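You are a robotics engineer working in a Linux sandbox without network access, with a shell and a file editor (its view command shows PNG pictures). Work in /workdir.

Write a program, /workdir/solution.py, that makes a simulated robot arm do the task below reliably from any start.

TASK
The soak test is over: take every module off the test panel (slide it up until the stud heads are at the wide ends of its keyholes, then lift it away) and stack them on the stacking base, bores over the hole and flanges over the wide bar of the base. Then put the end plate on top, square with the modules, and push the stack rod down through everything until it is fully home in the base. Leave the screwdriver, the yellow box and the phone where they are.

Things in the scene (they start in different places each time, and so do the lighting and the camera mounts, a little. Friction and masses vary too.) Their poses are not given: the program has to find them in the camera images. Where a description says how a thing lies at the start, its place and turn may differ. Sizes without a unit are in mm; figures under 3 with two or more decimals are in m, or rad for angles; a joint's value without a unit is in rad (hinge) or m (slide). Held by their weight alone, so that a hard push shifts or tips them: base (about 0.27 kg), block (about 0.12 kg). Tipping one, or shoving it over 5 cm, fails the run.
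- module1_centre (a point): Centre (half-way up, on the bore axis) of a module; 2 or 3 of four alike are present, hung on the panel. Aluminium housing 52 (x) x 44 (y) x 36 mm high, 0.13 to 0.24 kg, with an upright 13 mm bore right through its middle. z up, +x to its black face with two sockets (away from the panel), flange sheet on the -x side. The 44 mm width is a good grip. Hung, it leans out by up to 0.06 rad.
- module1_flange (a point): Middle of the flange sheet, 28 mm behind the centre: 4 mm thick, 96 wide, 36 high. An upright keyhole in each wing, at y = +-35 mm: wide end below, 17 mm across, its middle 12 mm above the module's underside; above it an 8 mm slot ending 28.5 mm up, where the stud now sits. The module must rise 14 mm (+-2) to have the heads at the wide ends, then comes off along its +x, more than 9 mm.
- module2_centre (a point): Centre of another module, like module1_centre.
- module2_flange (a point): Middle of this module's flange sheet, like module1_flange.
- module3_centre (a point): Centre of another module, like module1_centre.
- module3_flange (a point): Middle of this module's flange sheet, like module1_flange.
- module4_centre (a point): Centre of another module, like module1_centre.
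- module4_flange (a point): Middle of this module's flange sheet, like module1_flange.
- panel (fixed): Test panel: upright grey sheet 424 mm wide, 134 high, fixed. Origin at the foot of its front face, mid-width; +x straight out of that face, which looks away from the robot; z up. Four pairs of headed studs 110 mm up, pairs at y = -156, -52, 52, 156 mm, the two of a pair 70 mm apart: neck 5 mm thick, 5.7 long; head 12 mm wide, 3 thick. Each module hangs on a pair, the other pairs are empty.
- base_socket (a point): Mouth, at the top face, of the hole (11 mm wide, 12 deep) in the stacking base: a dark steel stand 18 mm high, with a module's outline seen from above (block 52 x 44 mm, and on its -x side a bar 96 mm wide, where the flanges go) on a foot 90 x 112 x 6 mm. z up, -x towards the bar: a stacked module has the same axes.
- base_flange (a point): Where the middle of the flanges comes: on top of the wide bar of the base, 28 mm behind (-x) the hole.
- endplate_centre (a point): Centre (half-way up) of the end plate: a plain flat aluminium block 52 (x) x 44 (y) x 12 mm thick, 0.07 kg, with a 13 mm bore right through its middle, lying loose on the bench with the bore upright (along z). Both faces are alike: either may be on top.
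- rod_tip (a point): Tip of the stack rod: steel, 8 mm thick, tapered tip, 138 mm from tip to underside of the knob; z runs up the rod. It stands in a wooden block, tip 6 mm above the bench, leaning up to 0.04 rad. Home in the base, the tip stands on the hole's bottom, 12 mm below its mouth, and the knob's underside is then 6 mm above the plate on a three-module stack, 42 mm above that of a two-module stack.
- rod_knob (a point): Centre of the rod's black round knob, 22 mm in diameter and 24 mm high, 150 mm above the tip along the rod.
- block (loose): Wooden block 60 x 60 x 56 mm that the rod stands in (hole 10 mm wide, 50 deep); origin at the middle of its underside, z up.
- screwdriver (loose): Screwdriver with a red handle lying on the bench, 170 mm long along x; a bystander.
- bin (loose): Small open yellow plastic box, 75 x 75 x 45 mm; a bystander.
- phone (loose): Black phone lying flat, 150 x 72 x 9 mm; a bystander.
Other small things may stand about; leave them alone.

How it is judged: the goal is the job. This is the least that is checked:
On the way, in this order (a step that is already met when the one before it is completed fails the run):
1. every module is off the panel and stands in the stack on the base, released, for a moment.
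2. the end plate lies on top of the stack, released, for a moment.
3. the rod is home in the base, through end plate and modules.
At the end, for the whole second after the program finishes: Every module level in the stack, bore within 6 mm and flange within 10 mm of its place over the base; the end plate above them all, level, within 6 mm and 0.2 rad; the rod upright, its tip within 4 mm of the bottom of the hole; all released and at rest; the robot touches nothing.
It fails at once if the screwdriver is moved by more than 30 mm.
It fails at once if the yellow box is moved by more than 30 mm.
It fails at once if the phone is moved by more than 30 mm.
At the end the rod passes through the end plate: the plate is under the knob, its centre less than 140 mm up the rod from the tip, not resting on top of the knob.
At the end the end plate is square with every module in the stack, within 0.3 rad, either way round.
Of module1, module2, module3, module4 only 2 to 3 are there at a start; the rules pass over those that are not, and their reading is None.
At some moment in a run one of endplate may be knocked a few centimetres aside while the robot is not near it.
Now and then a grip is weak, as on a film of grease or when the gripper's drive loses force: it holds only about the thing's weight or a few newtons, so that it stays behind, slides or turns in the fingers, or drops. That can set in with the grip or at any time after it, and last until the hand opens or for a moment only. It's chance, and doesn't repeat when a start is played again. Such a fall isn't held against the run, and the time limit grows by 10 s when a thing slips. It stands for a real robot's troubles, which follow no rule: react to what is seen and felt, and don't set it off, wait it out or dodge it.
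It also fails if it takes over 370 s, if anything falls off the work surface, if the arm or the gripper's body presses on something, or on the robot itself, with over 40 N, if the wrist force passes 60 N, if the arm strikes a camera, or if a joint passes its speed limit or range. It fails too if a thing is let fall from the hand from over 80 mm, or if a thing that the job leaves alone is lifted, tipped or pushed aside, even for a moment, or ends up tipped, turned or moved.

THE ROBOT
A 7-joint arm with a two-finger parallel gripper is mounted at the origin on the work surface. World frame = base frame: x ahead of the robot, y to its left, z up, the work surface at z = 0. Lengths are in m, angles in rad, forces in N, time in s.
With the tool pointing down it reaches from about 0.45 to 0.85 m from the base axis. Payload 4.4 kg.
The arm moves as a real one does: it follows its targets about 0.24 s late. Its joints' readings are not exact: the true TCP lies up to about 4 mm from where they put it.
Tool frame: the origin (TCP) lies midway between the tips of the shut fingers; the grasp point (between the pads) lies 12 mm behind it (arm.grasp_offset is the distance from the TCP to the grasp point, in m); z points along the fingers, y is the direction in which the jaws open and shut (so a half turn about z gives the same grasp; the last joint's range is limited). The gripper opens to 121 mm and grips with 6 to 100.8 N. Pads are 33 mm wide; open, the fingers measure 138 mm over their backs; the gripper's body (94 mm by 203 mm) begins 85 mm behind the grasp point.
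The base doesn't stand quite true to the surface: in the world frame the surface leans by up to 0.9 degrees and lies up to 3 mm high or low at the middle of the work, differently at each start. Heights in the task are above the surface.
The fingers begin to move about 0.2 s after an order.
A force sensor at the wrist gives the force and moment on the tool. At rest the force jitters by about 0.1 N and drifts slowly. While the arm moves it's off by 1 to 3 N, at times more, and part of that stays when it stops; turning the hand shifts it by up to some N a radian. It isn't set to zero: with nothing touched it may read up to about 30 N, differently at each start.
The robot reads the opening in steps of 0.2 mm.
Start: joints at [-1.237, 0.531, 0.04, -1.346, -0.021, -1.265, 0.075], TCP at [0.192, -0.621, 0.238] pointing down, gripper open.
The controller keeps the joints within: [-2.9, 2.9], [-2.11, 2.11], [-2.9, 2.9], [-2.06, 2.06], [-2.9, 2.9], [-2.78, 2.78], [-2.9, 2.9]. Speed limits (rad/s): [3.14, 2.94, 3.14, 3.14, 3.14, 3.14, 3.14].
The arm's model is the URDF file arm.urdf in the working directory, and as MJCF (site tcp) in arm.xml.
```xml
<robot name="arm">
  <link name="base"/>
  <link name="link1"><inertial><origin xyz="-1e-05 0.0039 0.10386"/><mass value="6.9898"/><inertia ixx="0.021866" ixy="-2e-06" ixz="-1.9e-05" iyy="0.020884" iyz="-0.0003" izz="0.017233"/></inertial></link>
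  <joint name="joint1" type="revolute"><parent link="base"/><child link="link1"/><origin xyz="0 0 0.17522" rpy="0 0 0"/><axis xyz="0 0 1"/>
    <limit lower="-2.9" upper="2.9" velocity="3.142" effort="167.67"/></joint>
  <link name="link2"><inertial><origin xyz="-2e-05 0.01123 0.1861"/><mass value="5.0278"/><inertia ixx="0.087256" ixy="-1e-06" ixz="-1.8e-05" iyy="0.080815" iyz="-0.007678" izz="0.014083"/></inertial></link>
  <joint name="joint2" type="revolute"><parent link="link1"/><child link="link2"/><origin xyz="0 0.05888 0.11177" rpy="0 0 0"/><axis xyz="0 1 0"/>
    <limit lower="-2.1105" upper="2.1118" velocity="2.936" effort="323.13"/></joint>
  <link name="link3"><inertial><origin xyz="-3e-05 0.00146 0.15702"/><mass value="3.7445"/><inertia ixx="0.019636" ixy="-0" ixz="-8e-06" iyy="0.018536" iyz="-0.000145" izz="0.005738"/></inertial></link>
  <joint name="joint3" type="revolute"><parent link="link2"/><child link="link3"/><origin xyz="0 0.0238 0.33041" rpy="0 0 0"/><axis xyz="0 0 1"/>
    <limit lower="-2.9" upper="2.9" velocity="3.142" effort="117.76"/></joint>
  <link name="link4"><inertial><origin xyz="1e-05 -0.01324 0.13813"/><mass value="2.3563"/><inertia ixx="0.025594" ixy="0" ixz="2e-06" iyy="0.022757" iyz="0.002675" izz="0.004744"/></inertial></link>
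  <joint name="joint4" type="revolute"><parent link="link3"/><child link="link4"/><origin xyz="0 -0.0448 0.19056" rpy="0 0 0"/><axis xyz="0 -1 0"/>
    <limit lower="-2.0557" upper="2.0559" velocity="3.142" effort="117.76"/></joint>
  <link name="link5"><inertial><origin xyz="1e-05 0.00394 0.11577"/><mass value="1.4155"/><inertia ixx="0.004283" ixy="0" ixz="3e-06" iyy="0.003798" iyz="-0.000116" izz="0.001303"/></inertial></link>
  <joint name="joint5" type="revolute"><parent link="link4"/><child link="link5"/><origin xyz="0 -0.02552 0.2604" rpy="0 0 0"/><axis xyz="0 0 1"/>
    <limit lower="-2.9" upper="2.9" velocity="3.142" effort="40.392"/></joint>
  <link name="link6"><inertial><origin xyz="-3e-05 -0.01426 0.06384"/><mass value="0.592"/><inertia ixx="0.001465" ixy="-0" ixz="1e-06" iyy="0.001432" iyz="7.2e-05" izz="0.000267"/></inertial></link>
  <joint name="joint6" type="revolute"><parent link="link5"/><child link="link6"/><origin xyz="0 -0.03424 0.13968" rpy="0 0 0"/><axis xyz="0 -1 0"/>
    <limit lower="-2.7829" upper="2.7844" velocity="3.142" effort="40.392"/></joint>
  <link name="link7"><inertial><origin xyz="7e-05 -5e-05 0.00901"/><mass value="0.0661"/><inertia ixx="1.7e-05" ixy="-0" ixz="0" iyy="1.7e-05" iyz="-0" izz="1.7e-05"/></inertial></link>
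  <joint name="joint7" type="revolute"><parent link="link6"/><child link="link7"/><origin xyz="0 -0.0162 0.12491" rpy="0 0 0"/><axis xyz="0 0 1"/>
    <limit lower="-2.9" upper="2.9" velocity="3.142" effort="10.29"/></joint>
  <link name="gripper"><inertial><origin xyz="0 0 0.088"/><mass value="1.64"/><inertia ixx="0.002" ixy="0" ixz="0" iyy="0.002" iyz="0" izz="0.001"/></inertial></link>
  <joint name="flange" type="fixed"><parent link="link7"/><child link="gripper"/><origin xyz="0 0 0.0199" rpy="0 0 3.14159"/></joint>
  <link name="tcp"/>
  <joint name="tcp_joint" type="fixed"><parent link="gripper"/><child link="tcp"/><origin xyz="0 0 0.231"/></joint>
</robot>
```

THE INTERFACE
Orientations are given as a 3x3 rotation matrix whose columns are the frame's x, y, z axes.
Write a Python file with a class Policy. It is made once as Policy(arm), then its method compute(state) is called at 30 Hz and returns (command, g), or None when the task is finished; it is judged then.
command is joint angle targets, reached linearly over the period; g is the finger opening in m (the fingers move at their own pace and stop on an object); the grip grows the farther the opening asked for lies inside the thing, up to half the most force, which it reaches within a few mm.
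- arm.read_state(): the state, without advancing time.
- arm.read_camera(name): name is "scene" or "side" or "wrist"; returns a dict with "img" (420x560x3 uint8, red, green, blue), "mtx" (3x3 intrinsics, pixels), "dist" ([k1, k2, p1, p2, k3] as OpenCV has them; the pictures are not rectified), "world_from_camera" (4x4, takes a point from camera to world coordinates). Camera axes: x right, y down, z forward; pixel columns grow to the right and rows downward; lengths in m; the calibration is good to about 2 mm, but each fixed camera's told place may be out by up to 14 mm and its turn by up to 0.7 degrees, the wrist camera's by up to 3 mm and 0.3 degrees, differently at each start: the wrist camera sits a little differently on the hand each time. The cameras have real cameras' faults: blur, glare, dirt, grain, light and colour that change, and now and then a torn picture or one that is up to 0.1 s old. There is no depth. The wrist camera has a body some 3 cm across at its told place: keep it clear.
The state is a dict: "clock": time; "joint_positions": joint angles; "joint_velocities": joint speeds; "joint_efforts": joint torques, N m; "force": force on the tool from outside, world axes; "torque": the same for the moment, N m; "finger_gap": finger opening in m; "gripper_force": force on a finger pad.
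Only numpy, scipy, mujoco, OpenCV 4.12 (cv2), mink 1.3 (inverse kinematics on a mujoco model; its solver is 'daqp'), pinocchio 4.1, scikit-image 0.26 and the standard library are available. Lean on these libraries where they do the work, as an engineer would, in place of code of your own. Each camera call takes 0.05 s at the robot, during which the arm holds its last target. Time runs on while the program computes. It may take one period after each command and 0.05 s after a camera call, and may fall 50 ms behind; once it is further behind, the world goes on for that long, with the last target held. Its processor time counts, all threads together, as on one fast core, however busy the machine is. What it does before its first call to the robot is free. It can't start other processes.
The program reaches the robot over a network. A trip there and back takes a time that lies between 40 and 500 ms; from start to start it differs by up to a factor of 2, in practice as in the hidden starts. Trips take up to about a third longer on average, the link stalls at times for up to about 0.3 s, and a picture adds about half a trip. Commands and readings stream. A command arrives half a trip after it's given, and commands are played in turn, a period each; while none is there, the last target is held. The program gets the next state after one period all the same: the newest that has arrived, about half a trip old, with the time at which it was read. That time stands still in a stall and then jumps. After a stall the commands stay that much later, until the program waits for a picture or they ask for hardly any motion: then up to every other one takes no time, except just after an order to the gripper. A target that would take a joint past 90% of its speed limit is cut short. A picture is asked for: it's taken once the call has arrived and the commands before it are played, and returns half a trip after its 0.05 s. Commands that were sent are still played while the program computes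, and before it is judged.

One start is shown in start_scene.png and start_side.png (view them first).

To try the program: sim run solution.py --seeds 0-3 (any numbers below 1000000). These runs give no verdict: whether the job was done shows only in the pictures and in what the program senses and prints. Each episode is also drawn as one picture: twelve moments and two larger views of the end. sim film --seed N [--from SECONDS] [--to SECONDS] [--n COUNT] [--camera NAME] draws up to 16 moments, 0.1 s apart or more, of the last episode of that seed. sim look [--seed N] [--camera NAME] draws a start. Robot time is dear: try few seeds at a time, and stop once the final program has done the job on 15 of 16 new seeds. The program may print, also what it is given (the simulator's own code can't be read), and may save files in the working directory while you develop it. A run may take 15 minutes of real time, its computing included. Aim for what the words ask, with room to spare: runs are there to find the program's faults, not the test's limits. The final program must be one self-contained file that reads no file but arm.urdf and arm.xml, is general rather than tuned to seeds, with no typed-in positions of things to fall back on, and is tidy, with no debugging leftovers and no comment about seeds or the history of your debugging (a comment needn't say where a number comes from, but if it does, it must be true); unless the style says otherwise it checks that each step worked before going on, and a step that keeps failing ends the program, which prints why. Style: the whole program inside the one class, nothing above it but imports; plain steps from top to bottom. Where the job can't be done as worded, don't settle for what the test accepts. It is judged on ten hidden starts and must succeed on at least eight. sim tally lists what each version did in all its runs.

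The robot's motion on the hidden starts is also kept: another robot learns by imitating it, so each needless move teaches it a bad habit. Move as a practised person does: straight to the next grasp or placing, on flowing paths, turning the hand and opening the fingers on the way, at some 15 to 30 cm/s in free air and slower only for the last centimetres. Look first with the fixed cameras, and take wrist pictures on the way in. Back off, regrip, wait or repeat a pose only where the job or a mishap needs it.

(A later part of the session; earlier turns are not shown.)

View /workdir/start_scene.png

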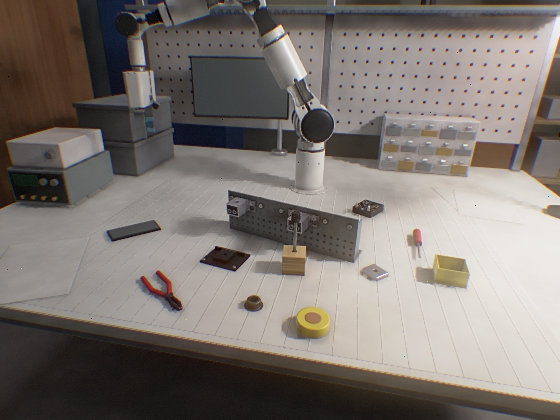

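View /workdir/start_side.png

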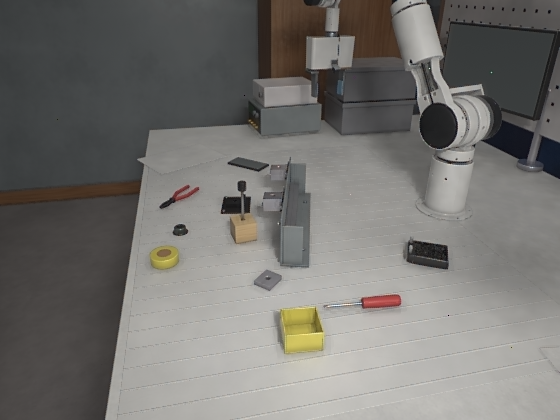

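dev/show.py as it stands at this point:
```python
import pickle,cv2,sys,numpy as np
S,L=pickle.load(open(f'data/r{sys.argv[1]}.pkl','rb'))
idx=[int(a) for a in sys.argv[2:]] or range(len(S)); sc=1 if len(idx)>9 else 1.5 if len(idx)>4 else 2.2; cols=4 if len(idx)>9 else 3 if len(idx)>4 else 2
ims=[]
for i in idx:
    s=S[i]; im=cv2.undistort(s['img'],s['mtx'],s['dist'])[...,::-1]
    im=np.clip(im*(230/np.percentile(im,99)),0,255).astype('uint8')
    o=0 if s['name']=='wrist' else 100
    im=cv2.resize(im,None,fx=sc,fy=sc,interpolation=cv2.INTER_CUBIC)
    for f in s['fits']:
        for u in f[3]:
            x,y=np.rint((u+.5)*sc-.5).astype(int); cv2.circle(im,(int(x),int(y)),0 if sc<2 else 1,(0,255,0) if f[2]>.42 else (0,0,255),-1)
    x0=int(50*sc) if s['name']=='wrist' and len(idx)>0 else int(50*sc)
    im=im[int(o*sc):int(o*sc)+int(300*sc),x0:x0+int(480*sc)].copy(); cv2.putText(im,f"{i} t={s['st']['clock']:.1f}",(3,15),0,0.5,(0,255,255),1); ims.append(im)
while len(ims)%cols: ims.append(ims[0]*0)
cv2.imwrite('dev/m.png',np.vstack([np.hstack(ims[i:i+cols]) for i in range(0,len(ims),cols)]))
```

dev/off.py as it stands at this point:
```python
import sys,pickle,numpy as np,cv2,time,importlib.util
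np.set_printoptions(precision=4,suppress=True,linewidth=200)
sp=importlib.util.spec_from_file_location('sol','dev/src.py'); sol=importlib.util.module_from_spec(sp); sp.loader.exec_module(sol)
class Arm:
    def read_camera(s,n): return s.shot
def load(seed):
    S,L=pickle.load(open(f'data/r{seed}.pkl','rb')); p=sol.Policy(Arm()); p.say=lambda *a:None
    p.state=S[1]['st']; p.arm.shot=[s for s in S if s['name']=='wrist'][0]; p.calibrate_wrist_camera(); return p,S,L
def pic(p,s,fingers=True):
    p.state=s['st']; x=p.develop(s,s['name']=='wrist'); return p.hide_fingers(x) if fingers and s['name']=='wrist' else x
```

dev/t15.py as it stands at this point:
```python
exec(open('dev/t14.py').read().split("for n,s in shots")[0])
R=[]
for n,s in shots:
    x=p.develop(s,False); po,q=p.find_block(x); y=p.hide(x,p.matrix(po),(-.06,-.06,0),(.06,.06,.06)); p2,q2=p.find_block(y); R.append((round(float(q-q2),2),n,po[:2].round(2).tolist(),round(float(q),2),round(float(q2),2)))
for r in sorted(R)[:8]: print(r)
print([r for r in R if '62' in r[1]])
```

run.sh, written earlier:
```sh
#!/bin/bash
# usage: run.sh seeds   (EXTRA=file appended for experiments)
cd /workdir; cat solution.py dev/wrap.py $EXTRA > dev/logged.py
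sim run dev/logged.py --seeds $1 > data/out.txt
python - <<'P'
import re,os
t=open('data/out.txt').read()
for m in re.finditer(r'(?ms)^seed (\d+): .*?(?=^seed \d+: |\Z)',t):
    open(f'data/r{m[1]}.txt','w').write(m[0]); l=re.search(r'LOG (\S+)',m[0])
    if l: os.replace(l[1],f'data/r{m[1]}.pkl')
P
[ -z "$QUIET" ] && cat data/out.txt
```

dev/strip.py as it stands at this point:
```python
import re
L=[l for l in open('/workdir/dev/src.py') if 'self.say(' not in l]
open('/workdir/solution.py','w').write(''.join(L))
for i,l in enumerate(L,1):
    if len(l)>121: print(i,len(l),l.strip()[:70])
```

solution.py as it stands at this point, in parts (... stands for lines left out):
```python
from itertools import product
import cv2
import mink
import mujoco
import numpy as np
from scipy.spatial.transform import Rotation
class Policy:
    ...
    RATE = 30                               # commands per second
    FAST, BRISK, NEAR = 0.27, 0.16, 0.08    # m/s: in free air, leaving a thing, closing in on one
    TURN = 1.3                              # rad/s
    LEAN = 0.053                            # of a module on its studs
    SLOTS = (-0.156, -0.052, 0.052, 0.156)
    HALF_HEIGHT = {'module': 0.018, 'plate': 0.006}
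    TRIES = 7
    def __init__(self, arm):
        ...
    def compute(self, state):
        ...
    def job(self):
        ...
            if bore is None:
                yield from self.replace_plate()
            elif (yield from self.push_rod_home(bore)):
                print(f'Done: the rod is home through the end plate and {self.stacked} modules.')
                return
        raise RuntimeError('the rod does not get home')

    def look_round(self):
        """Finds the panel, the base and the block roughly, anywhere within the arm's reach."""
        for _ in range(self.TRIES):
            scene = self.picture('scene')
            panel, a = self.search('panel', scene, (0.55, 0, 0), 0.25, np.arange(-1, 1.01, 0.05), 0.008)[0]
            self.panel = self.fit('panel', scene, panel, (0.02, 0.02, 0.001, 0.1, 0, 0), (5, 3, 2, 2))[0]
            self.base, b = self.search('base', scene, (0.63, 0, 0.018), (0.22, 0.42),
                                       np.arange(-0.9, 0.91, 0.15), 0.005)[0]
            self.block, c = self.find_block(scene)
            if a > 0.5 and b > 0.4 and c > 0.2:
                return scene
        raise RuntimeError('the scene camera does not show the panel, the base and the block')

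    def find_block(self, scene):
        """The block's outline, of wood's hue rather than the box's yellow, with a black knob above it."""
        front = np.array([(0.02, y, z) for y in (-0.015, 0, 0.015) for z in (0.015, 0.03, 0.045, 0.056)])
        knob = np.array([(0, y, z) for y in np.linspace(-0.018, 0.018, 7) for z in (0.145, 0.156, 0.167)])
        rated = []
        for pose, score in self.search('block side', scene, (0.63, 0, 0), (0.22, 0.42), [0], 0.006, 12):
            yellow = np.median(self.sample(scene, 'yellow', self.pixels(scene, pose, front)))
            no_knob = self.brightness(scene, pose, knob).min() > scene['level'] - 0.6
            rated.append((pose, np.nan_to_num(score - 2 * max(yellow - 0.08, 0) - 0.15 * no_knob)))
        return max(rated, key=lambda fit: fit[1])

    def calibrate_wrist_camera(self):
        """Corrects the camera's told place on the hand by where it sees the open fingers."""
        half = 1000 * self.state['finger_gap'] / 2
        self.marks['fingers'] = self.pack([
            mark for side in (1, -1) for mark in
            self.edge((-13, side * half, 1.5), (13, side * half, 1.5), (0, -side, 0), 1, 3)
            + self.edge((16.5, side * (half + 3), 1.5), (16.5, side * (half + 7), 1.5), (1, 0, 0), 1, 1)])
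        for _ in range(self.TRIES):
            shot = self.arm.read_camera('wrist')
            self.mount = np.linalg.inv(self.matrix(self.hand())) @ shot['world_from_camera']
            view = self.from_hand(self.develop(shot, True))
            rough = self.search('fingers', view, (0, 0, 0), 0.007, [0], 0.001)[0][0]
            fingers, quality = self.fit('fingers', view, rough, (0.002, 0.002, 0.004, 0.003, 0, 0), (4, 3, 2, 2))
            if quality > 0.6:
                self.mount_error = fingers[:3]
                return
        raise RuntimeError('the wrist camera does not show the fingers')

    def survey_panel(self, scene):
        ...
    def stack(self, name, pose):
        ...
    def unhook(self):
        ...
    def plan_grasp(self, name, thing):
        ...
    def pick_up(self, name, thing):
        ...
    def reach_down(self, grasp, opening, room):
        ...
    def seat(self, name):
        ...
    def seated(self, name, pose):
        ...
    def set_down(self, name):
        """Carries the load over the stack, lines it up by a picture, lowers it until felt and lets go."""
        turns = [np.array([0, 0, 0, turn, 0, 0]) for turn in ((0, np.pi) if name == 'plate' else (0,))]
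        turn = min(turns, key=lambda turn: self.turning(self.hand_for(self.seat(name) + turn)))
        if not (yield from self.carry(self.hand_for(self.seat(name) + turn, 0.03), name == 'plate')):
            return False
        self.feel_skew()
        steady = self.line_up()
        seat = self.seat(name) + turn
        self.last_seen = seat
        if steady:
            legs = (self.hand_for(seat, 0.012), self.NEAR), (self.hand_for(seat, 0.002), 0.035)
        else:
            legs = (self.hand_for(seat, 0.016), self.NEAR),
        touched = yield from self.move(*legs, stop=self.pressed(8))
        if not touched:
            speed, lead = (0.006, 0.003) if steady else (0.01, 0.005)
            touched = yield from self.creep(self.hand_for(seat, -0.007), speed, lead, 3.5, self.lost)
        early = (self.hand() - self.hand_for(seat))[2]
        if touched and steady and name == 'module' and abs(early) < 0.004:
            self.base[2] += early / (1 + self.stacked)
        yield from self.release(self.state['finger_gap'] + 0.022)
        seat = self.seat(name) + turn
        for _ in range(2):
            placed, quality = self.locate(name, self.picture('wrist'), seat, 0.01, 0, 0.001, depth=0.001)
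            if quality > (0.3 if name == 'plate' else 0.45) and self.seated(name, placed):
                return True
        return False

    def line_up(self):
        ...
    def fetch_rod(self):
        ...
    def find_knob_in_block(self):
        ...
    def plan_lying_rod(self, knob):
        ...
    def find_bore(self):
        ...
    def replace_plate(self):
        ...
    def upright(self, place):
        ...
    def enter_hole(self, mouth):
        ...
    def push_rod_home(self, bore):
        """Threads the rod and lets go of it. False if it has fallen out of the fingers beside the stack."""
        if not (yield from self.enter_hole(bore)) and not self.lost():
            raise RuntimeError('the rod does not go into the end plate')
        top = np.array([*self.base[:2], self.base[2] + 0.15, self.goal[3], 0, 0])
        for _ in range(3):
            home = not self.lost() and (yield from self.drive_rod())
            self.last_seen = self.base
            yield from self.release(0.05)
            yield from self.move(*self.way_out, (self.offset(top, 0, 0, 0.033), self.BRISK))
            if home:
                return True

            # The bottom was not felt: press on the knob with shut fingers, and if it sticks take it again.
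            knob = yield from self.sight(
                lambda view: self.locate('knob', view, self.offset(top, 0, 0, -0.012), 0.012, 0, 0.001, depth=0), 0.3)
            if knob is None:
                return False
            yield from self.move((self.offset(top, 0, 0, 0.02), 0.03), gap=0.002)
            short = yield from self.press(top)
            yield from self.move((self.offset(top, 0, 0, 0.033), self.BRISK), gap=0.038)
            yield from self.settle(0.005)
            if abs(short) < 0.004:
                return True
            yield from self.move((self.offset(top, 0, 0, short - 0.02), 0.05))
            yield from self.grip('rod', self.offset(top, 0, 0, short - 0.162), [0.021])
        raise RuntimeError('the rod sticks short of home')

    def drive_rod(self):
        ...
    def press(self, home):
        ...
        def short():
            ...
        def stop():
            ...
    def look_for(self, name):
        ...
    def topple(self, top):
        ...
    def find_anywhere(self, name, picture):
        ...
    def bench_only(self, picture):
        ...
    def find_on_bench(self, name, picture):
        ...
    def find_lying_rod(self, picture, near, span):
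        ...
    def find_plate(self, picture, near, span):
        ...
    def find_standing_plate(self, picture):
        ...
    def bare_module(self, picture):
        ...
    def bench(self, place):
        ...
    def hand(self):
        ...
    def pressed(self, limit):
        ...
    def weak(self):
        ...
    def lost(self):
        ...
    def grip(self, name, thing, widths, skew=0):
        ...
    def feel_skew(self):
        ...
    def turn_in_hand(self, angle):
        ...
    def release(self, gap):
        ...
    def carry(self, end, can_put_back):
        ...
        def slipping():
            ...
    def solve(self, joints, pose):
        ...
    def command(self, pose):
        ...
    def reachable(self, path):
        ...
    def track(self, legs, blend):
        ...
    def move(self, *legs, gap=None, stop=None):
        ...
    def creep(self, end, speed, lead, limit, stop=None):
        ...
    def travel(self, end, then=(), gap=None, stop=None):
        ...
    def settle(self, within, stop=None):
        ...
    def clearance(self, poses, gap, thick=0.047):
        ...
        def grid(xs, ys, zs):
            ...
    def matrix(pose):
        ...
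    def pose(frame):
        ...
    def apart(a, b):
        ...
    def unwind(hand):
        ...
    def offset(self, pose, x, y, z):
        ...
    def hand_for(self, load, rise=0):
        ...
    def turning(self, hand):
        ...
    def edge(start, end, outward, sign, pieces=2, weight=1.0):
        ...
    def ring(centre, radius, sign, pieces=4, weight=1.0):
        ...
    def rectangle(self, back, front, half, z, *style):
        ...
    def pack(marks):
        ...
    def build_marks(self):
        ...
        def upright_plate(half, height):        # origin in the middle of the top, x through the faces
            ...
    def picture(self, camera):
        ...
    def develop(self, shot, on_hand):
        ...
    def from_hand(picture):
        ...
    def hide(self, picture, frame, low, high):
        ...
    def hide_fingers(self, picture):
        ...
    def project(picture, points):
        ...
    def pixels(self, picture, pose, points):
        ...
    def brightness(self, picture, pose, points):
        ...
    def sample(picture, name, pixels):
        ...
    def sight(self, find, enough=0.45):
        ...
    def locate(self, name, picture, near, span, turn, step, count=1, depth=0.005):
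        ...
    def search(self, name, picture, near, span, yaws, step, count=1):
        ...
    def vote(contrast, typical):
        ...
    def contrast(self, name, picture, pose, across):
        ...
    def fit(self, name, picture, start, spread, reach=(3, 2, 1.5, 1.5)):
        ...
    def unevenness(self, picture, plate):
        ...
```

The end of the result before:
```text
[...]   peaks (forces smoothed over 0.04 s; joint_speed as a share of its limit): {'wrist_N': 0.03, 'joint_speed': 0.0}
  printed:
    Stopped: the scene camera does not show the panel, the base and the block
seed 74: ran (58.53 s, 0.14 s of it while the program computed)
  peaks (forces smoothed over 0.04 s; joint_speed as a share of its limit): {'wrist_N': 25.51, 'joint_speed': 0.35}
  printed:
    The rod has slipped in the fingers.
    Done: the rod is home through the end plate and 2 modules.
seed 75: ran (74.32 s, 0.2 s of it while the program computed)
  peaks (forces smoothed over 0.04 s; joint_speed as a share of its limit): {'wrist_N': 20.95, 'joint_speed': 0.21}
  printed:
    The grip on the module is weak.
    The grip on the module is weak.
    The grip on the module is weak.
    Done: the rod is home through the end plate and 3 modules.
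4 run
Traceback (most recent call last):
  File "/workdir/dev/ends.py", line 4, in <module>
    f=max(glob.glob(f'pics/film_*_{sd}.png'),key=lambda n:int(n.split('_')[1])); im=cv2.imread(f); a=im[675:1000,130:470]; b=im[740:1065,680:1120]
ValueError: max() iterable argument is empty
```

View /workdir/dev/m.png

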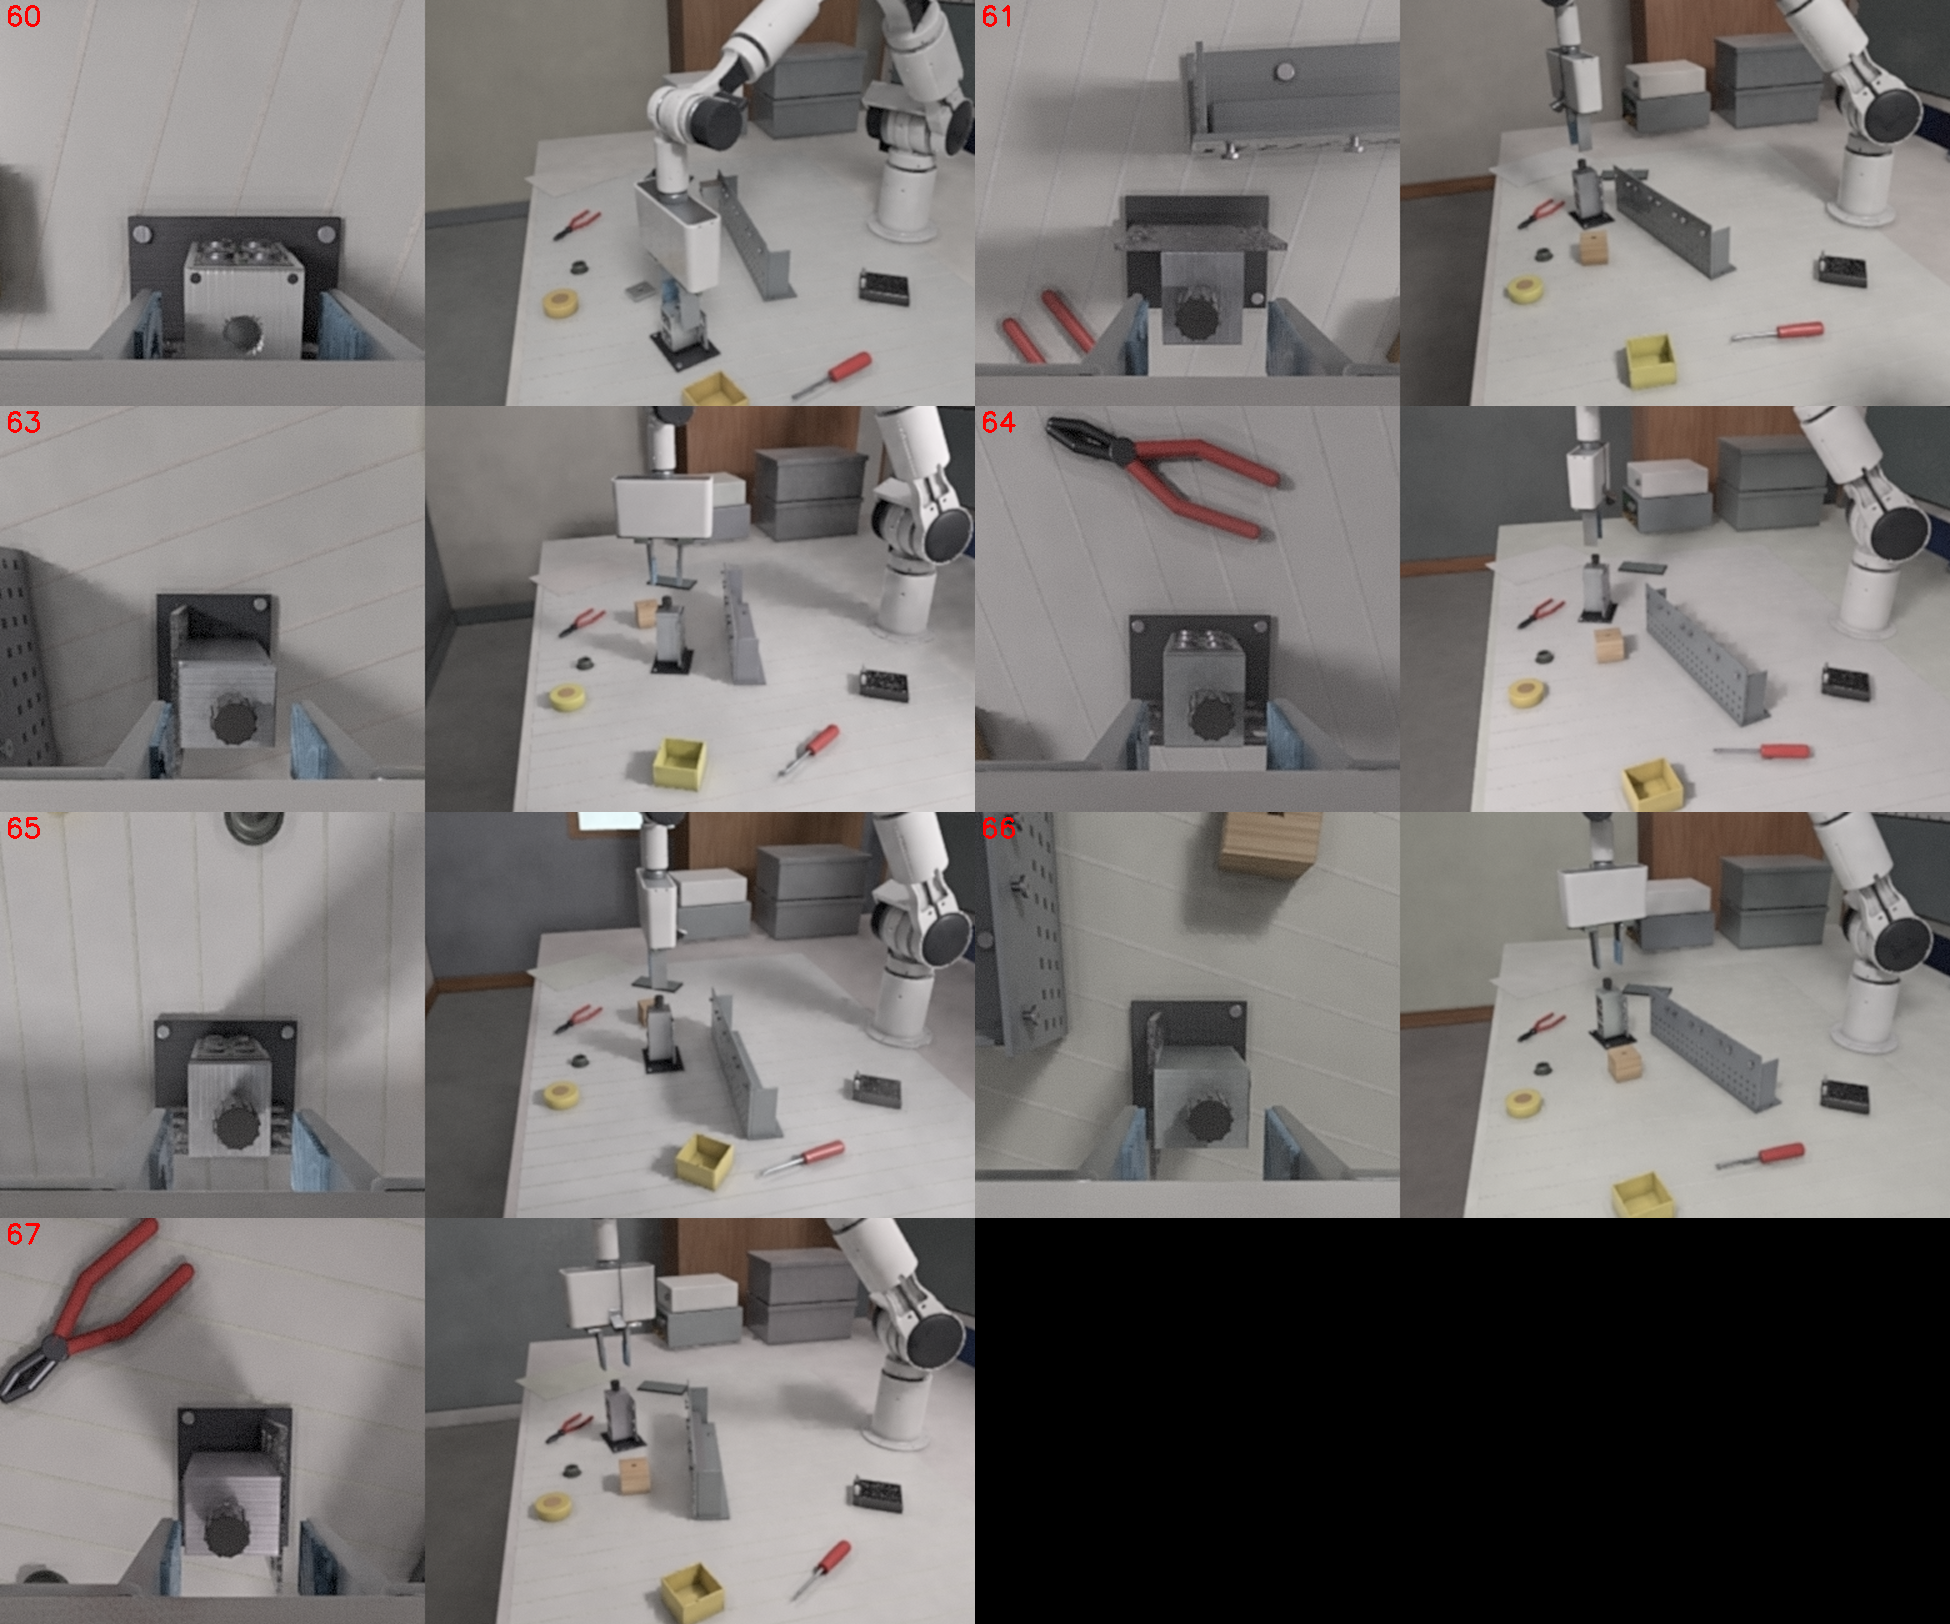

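```bash
cd /workdir && grep drawn fin/d.txt; sim film --seed 72 --from 58.5 --to 70.6 --n 16 --camera side; sim film --seed 72 --from 58.5 --to 70.6 --n 16 --camera wrist; cat > dev/inj5.py <<'E'

_Q = Policy
class Policy(_Q):
    def job(s):
        s.commanded.update(s.state['joint_positions']); s.goal, s.gap = s.hand(), s.state['finger_gap']
        s.TRIES = 2
        try: s.look_round()
        finally: s.calibrate_wrist_camera(); s.picture('side')
        yield s.command(s.goal)
E
EXTRA=dev/inj5.py dev/run.sh 73; python dev/show.py 73 0 1
```

```text
seed 72 drawn, picture: /workdir/pics/film_61_72.png
seed 74 drawn, picture: /workdir/pics/film_61_74.png
seed 75 drawn, picture: /workdir/pics/film_61_75.png
picture: /workdir/pics/part_13_72.png
picture: /workdir/pics/part_14_72.png
seed 73: ran (2.53 s, 0.06 s of it while the program computed)
  peaks (forces smoothed over 0.04 s; joint_speed as a share of its limit): {'wrist_N': 0.03, 'joint_speed': 0.0}
  printed:
    0.0 scene [ 0.4672  0.0596 -0.0023  0.1412 -0.     -0.    ] 0.7269 [ 0.83  -0.275  0.018 -0.9    0.     0.   ] 0.3802 [ 0.618 -0.126  0.     0.     0.     0.   ] 0.4613
    0.0 scene [ 0.4675  0.0596 -0.0023  0.1413 -0.     -0.    ] 0.7368 [ 0.83  -0.275  0.018 -0.9    0.     0.   ] 0.373 [ 0.612 -0.126  0.     0.     0.     0.   ] 0.4949
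    0.0 fingers [ 0.0014  0.0017  0.001  -0.0004 -0.     -0.    ] 0.7843
    Stopped: the scene camera does not show the panel, the base and the block
    LOG data/t522249663.pkl
1 run
```

View /workdir/dev/m.png

View /workdir/pics/part_13_72.png

View /workdir/pics/part_14_72.png

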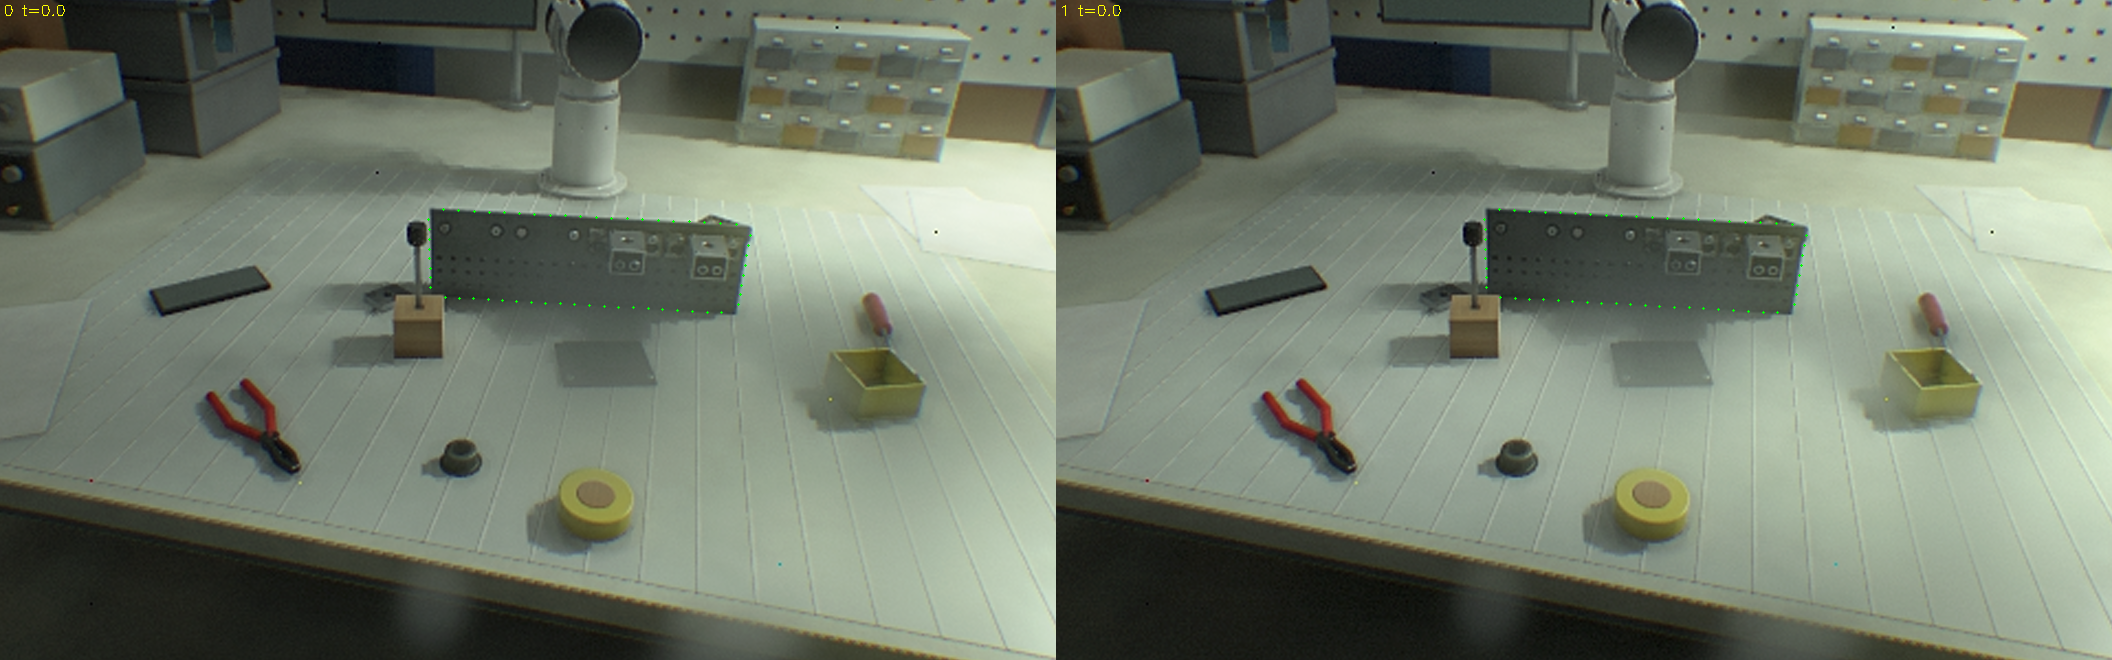

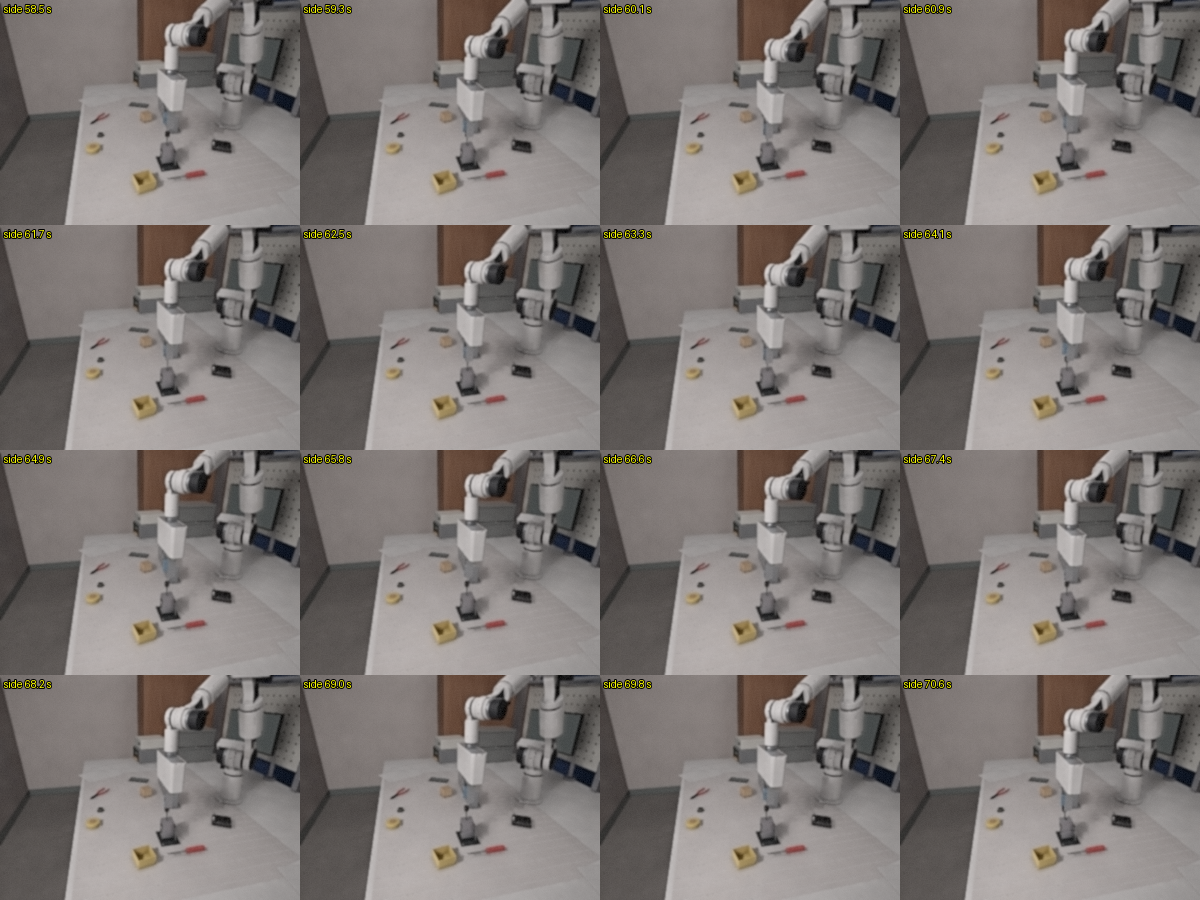

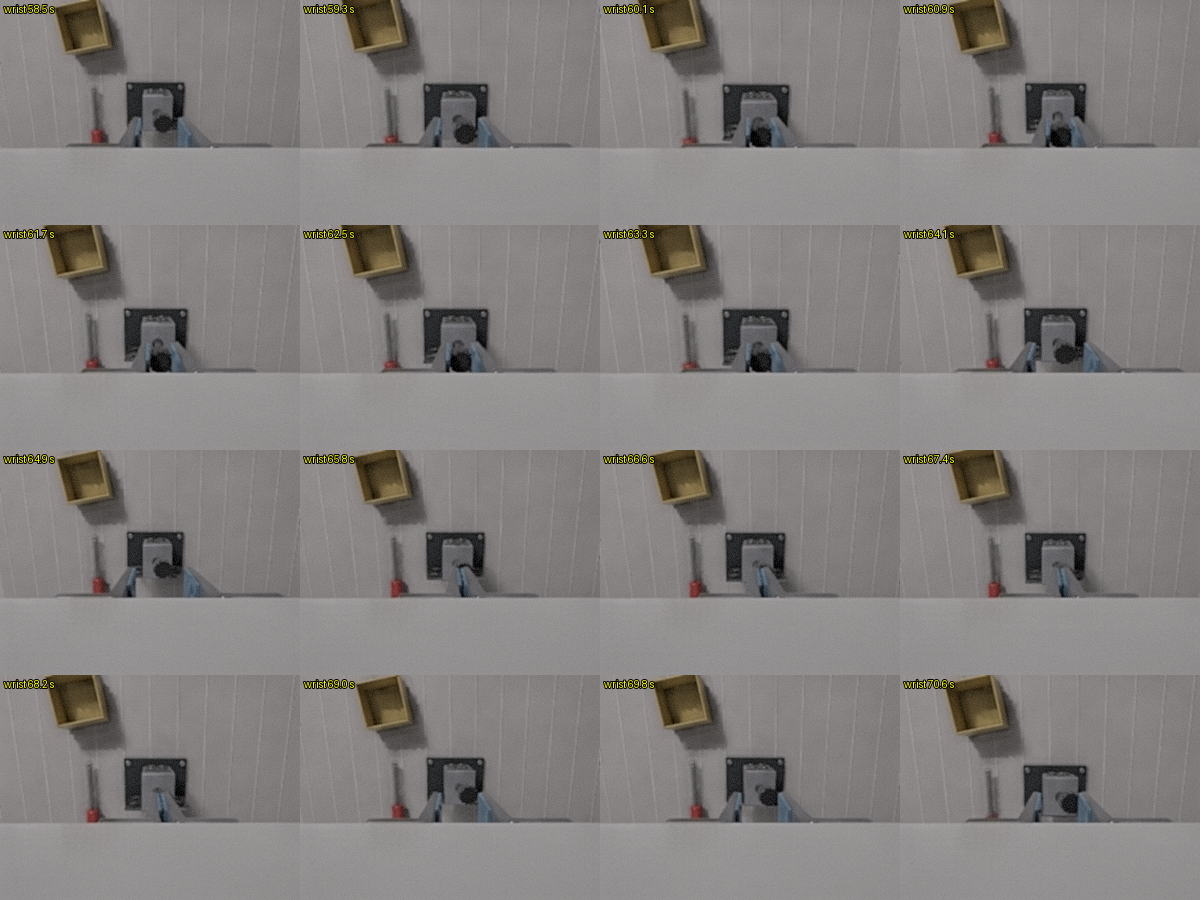

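```bash
cd /workdir && sim film --seed 72 --from 44 --to 58.5 --n 16 --camera wrist; QUIET=1 dev/run.sh 72; cut -c1-150 data/out.txt | grep -v -E "fingers \[|screws|module \[|from above|slots"
```

View /workdir/pics/part_15_72.png

```text
picture: /workdir/pics/part_15_72.png
seed 72: stopped at 82.24 s: the force at the wrist passed 60 N (82.24 s, 0.23 s of it while the program computed)
  peaks (forces smoothed over 0.04 s; joint_speed as a share of its limit): {'wrist_N': 60.09, 'joint_speed': 0.24}
  printed:
    0.0 scene [ 0.4223 -0.1554 -0.0012 -0.1208  0.      0.    ] 0.6743 [0.54  0.3   0.018 0.    0.    0.   ] 0.6724 [ 0.54  -0.156  0.     0.     0.  
    3.2 shift [-0.0215 -0.015  -0.0004  0.0153 -0.     -0.    ] base [-0.0295 -0.0337 -0.0014  0.5119 -0.      0.    ] 0.0209
    3.2   on bench? [ 0.5594  0.001   0.0057  0.361  -0.      0.    ] 0.765
    5.2   sight 0.7522
    6.8 grip 0.0439 50.4
    10.8 base [ 0.0085  0.0159  0.0068  0.0023 -0.     -0.    ] 0.5709
    10.8 held [ 0.      0.0003 -0.0004 -0.     -0.     -0.    ] 0.7113
    13.4 touch False -0.0046
    13.8 placed [ 0.0009  0.0007 -0.002  -0.0041  0.      0.    ] 0.5622
    17.4   sight 0.7346
    19.0 grip 0.0439 50.3311
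    24.4 base [ 0.0009  0.0001  0.0013  0.0018 -0.     -0.    ] 0.5455
    24.4 held [-0.      0.0003 -0.0004  0.     -0.     -0.    ] 0.6607
    26.9 touch False -0.0045
    27.4 placed [ 0.0008  0.0006 -0.0021 -0.0024  0.      0.    ] 0.5357
    27.4 grasp 0.3586 [0.5594 0.001  0.0065 0.361  0.     0.    ] 0.062 0.0216
    30.1   sight 0.425
    30.1 loose [0.4922 0.0052 0.0089 0.3553 0.     0.    ] [-0.0672  0.0042 -0.0001 -0.0057  0.     -0.    ]
    30.1 grasp 0.5364 [0.4922 0.0052 0.0064 0.3553 0.     0.    ] 0.062 0.0042
    32.4 grip 0.0434 50.5893
    34.8 base [ 0.0011 -0.0002  0.002   0.0029 -0.     -0.    ] 0.5536
    34.8 held [-0.0017  0.0002  0.0003 -0.      0.     -0.    ] 0.33
    37.3 touch True -0.004
    37.7 placed [ 0.0011  0.0006 -0.0009  0.022  -0.      0.    ] 0.5241
    40.9   sight 0.4967
    40.9 block [-0.0004 -0.     -0.0001 -0.0029 -0.      0.    ] knob [ 0.0023  0.0051  0.156   0.0009 -0.      0.    ] 0.6235
    42.9 grip 0.0211 50.4202
    46.1 bore [ 0.0017 -0.0005 -0.0003 -0.0048  0.      0.    ] 0.7717
    51.6 bottom -0.01
    53.1   sight 0.6054
    56.7 PRESSED -0.01
    59.6 grip 0.0211 50.4036
    62.8 bottom -0.01
    64.3   sight 0.2779
    64.3   sight 0.3186
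    68.2 PRESSED -0.01
    71.1 grip 0.0211 50.4158
    74.5 bottom -0.01
    76.2   sight 0.382
    79.8 PRESSED -0.01
seed 72 drawn, picture: /workdir/pics/film_63_72.png
1 run
```

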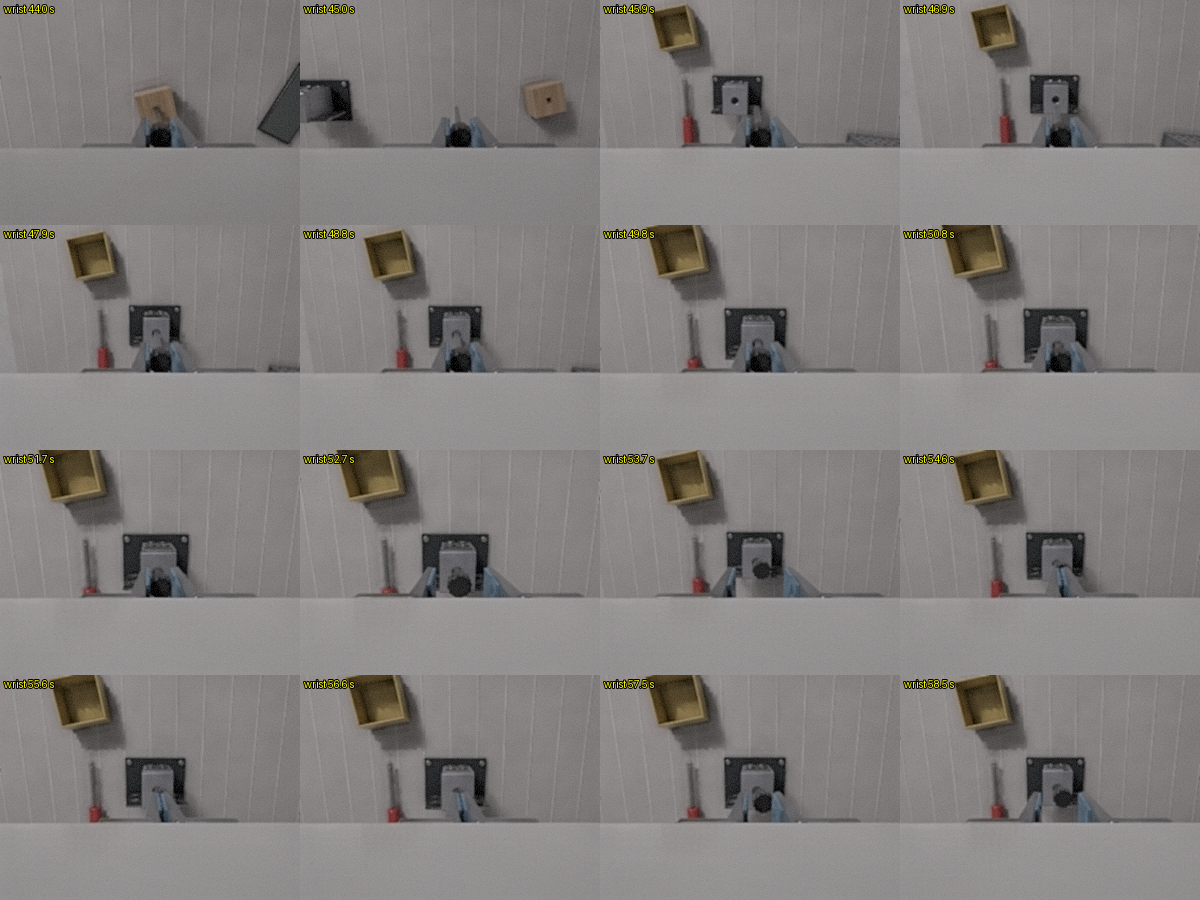

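```bash
cd /workdir && python - <<'E'
s=open('dev/src.py').read()
def rep(a,b):
    global s
    assert s.count(a)==1,(s.count(a),a); s=s.replace(a,b)
def between(a,b,new):
    global s
    i=s.index(a); j=s.index(b,i) if b else len(s); s=s[:i]+new+s[j:]
rep("self.creep(self.hand_for(seat, -0.007), speed","self.creep(self.hand_for(seat, -0.013), speed")
rep("name == 'module' and abs(early) < 0.004:","name == 'module' and abs(early) < (0.004 if self.stacked else 0.009):")
rep("0.033), self.BRISK), gap=0.038)","0.033), self.BRISK), gap=0.058)")
rep("""            if abs(short) < 0.004:
                return True
            yield from self.move((self.offset(top, 0, 0, short - 0.02), 0.05))
            yield from self.grip('rod', self.offset(top, 0, 0, short - 0.162), [0.021])
""","""            if short < 0.004:
                return True
            if not (yield from self.reach_down(self.offset(top, 0, 0, short - 0.02), 0.058, 0)):
                break
            yield from self.grip('rod', self.offset(top, 0, 0, short - 0.162), [0.021])
""")
between("    def look_round(","    def calibrate_wrist_camera(",'''    def look_round(self):
        """Finds the panel, the base and the block roughly, anywhere within the arm's reach."""
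        for _ in range(self.TRIES):
            scene = self.picture('scene')
            panel, quality = self.search('panel', scene, (0.55, 0, 0), 0.25, np.arange(-1, 1.01, 0.05), 0.008)[0]
            self.panel = self.fit('panel', scene, panel, (0.02, 0.02, 0.001, 0.1, 0, 0), (5, 3, 2, 2))[0]
            bases, blocks = [self.find_base(scene)], [self.find_block(scene)]
            if bases[0][1] < 0.5 or blocks[0][1] < 0.26:        # hidden by glare or dirt
                side = self.picture('side')
                bases.append(self.find_base(side))
                blocks.append(self.find_block(side))
            (self.base, base), (self.block, block) = (max(fits, key=lambda fit: fit[1]) for fits in (bases, blocks))
            self.say('scene', self.panel, quality, bases, blocks)
            if quality > 0.4 and base > 0.4 and block > 0.18:
                return scene
        raise RuntimeError('the fixed cameras do not show the panel, the base and the block')

    def find_base(self, picture):
        return self.search('base', picture, (0.63, 0, 0.018), (0.22, 0.42), np.arange(-0.9, 0.91, 0.15), 0.005)[0]

    def find_block(self, picture):
        """The block's outline, of wood's hue rather than the box's yellow, with a black knob above it."""
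        front = np.array([(0.02, y, z) for y in (-0.015, 0, 0.015) for z in (0.015, 0.03, 0.045, 0.056)])
        knob = np.array([(0, y, z) for y in np.linspace(-0.018, 0.018, 7) for z in (0.145, 0.156, 0.167)])
        middle, rated = np.array([0.63, 0, 0]), []
        x, y, _ = picture['camera'][:3, 3] - middle
        for pose, score in self.search('block side', picture, middle, (0.22, 0.42), [np.arctan2(y, x)], 0.006, 12):
            yellow = np.median(self.sample(picture, 'yellow', self.pixels(picture, pose, front)))
            no_knob = self.brightness(picture, pose, knob).min() > picture['level'] - 0.6
            pose[3] = 0
            rated.append((pose, np.nan_to_num(score - 2 * max(yellow - 0.08, 0) - 0.15 * no_knob)))
        return max(rated, key=lambda fit: fit[1])

''')
open('dev/src.py','w').write(s)
E
cat > dev/t16.py <<'E'
from off import *
p,S,L=load(62)
d=pickle.load(open('data/s4.pkl','rb')); print(type(d), len(d), (d.keys() if isinstance(d,dict) else [type(x) for x in d][:5]))
def shots(d):
    if isinstance(d,dict):
        if 'img' in d: yield d
        else:
            for v in d.values(): yield from shots(v)
    elif isinstance(d,(list,tuple)):
        for v in d: yield from shots(v)
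for f in [f'data/s{i}.pkl' for i in range(1,12)]+['data/r73.pkl']:
    A=list(shots(pickle.load(open(f,'rb'))))
    sc=[s for s in A if s['world_from_camera'][0,3]>1.0][:1]; si=[s for s in A if s['world_from_camera'][1,3]>.6][:1]
    o=f
    for s in sc+si:
        x=p.develop(s,False); b=p.find_base(x); k=p.find_block(x); o+=f" | base {b[0][[0,1,3]]} {b[1]:.2f} block {k[0][:2]} {k[1]:.2f}"
    print(o)
print(sc[0]['world_from_camera'][:3,3],si[0]['world_from_camera'][:3,3])
E
python dev/t16.py; python dev/t15.py
```

```text
<class 'tuple'> 2 [<class 'list'>, <class 'list'>]
data/s1.pkl | base [0.605 0.27  0.15 ] 0.57 block [ 0.6   -0.168] 0.55 | base [0.58 0.28 0.15] 0.75 block [ 0.576 -0.168] 0.44
data/s2.pkl | base [ 0.56 -0.3   0.  ] 0.55 block [0.546 0.12 ] 0.56 | base [ 0.57 -0.27  0.3 ] 0.50 block [0.564 0.132] 0.41
data/s3.pkl | base [0.625 0.045 0.   ] 0.61 block [0.636 0.222] 0.52 | base [ 0.615  0.035 -0.15 ] 0.63 block [0.624 0.222] 0.48
data/s4.pkl | base [0.555 0.24  0.   ] 0.65 block [ 0.546 -0.228] 0.47 | base [0.585 0.245 0.   ] 0.55 block [ 0.588 -0.198] 0.44
data/s5.pkl | base [ 0.66  -0.255 -0.15 ] 0.71 block [0.678 0.198] 0.51 | base [ 0.655 -0.23  -0.3  ] 0.58 block [0.684 0.21 ] 0.26
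data/s6.pkl | base [0.635 0.16  0.   ] 0.67 block [ 0.654 -0.306] 0.47 | base [0.63 0.17 0.  ] 0.68 block [ 0.642 -0.294] 0.39
data/s7.pkl | base [0.62  0.245 0.   ] 0.67 block [ 0.63  -0.012] 0.47 | base [0.645 0.235 0.   ] 0.63 block [ 0.654 -0.018] 0.50
data/s8.pkl | base [ 0.67   0.305 -0.3  ] 0.65 block [ 0.66  -0.138] 0.39 | base [ 0.63  0.29 -0.15] 0.69 block [ 0.636 -0.168] 0.37
data/s9.pkl | base [ 0.795 -0.25  -0.6  ] 0.41 block [0.678 0.048] 0.41 | base [0.675 0.305 0.15 ] 0.71 block [0.696 0.09 ] 0.37
data/s10.pkl | base [ 0.625  0.11  -0.15 ] 0.68 block [0.606 0.318] 0.46 | base [ 0.62  0.12 -0.15] 0.55 block [0.612 0.318] 0.38
data/s11.pkl | base [ 0.645 -0.11   0.   ] 0.70 block [ 0.63  -0.348] 0.45 | base [ 0.665 -0.11   0.15 ] 0.58 block [ 0.654 -0.336] 0.35
data/r73.pkl | base [ 0.83  -0.275 -0.9  ] 0.38 block [ 0.618 -0.126] 0.47 | base [0.615 0.105 0.3  ] 0.67 block [ 0.618 -0.132] 0.40
[1.4267 0.1492 0.5571] [0.781  1.0582 0.6415]
(0.21, 'data/r29.pkl', [0.54, -0.27], 0.32, 0.11)
(0.21, 'look22', [0.61, -0.2], 0.31, 0.1)
(0.21, 'look30', [0.72, -0.2], 0.31, 0.1)
(0.22, 'data/r25.pkl', [0.61, -0.29], 0.37, 0.14)
(0.23, 'look14', [0.59, 0.07], 0.35, 0.13)
(0.24, 'data/r28.pkl', [0.67, -0.13], 0.41, 0.16)
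(0.24, 'look18', [0.64, -0.26], 0.35, 0.11)
(0.25, 'data/r21.pkl', [0.57, 0.06], 0.34, 0.09)
[(0.26, 'data/r62.pkl', [0.65, 0.08], 0.38, 0.12)]
```

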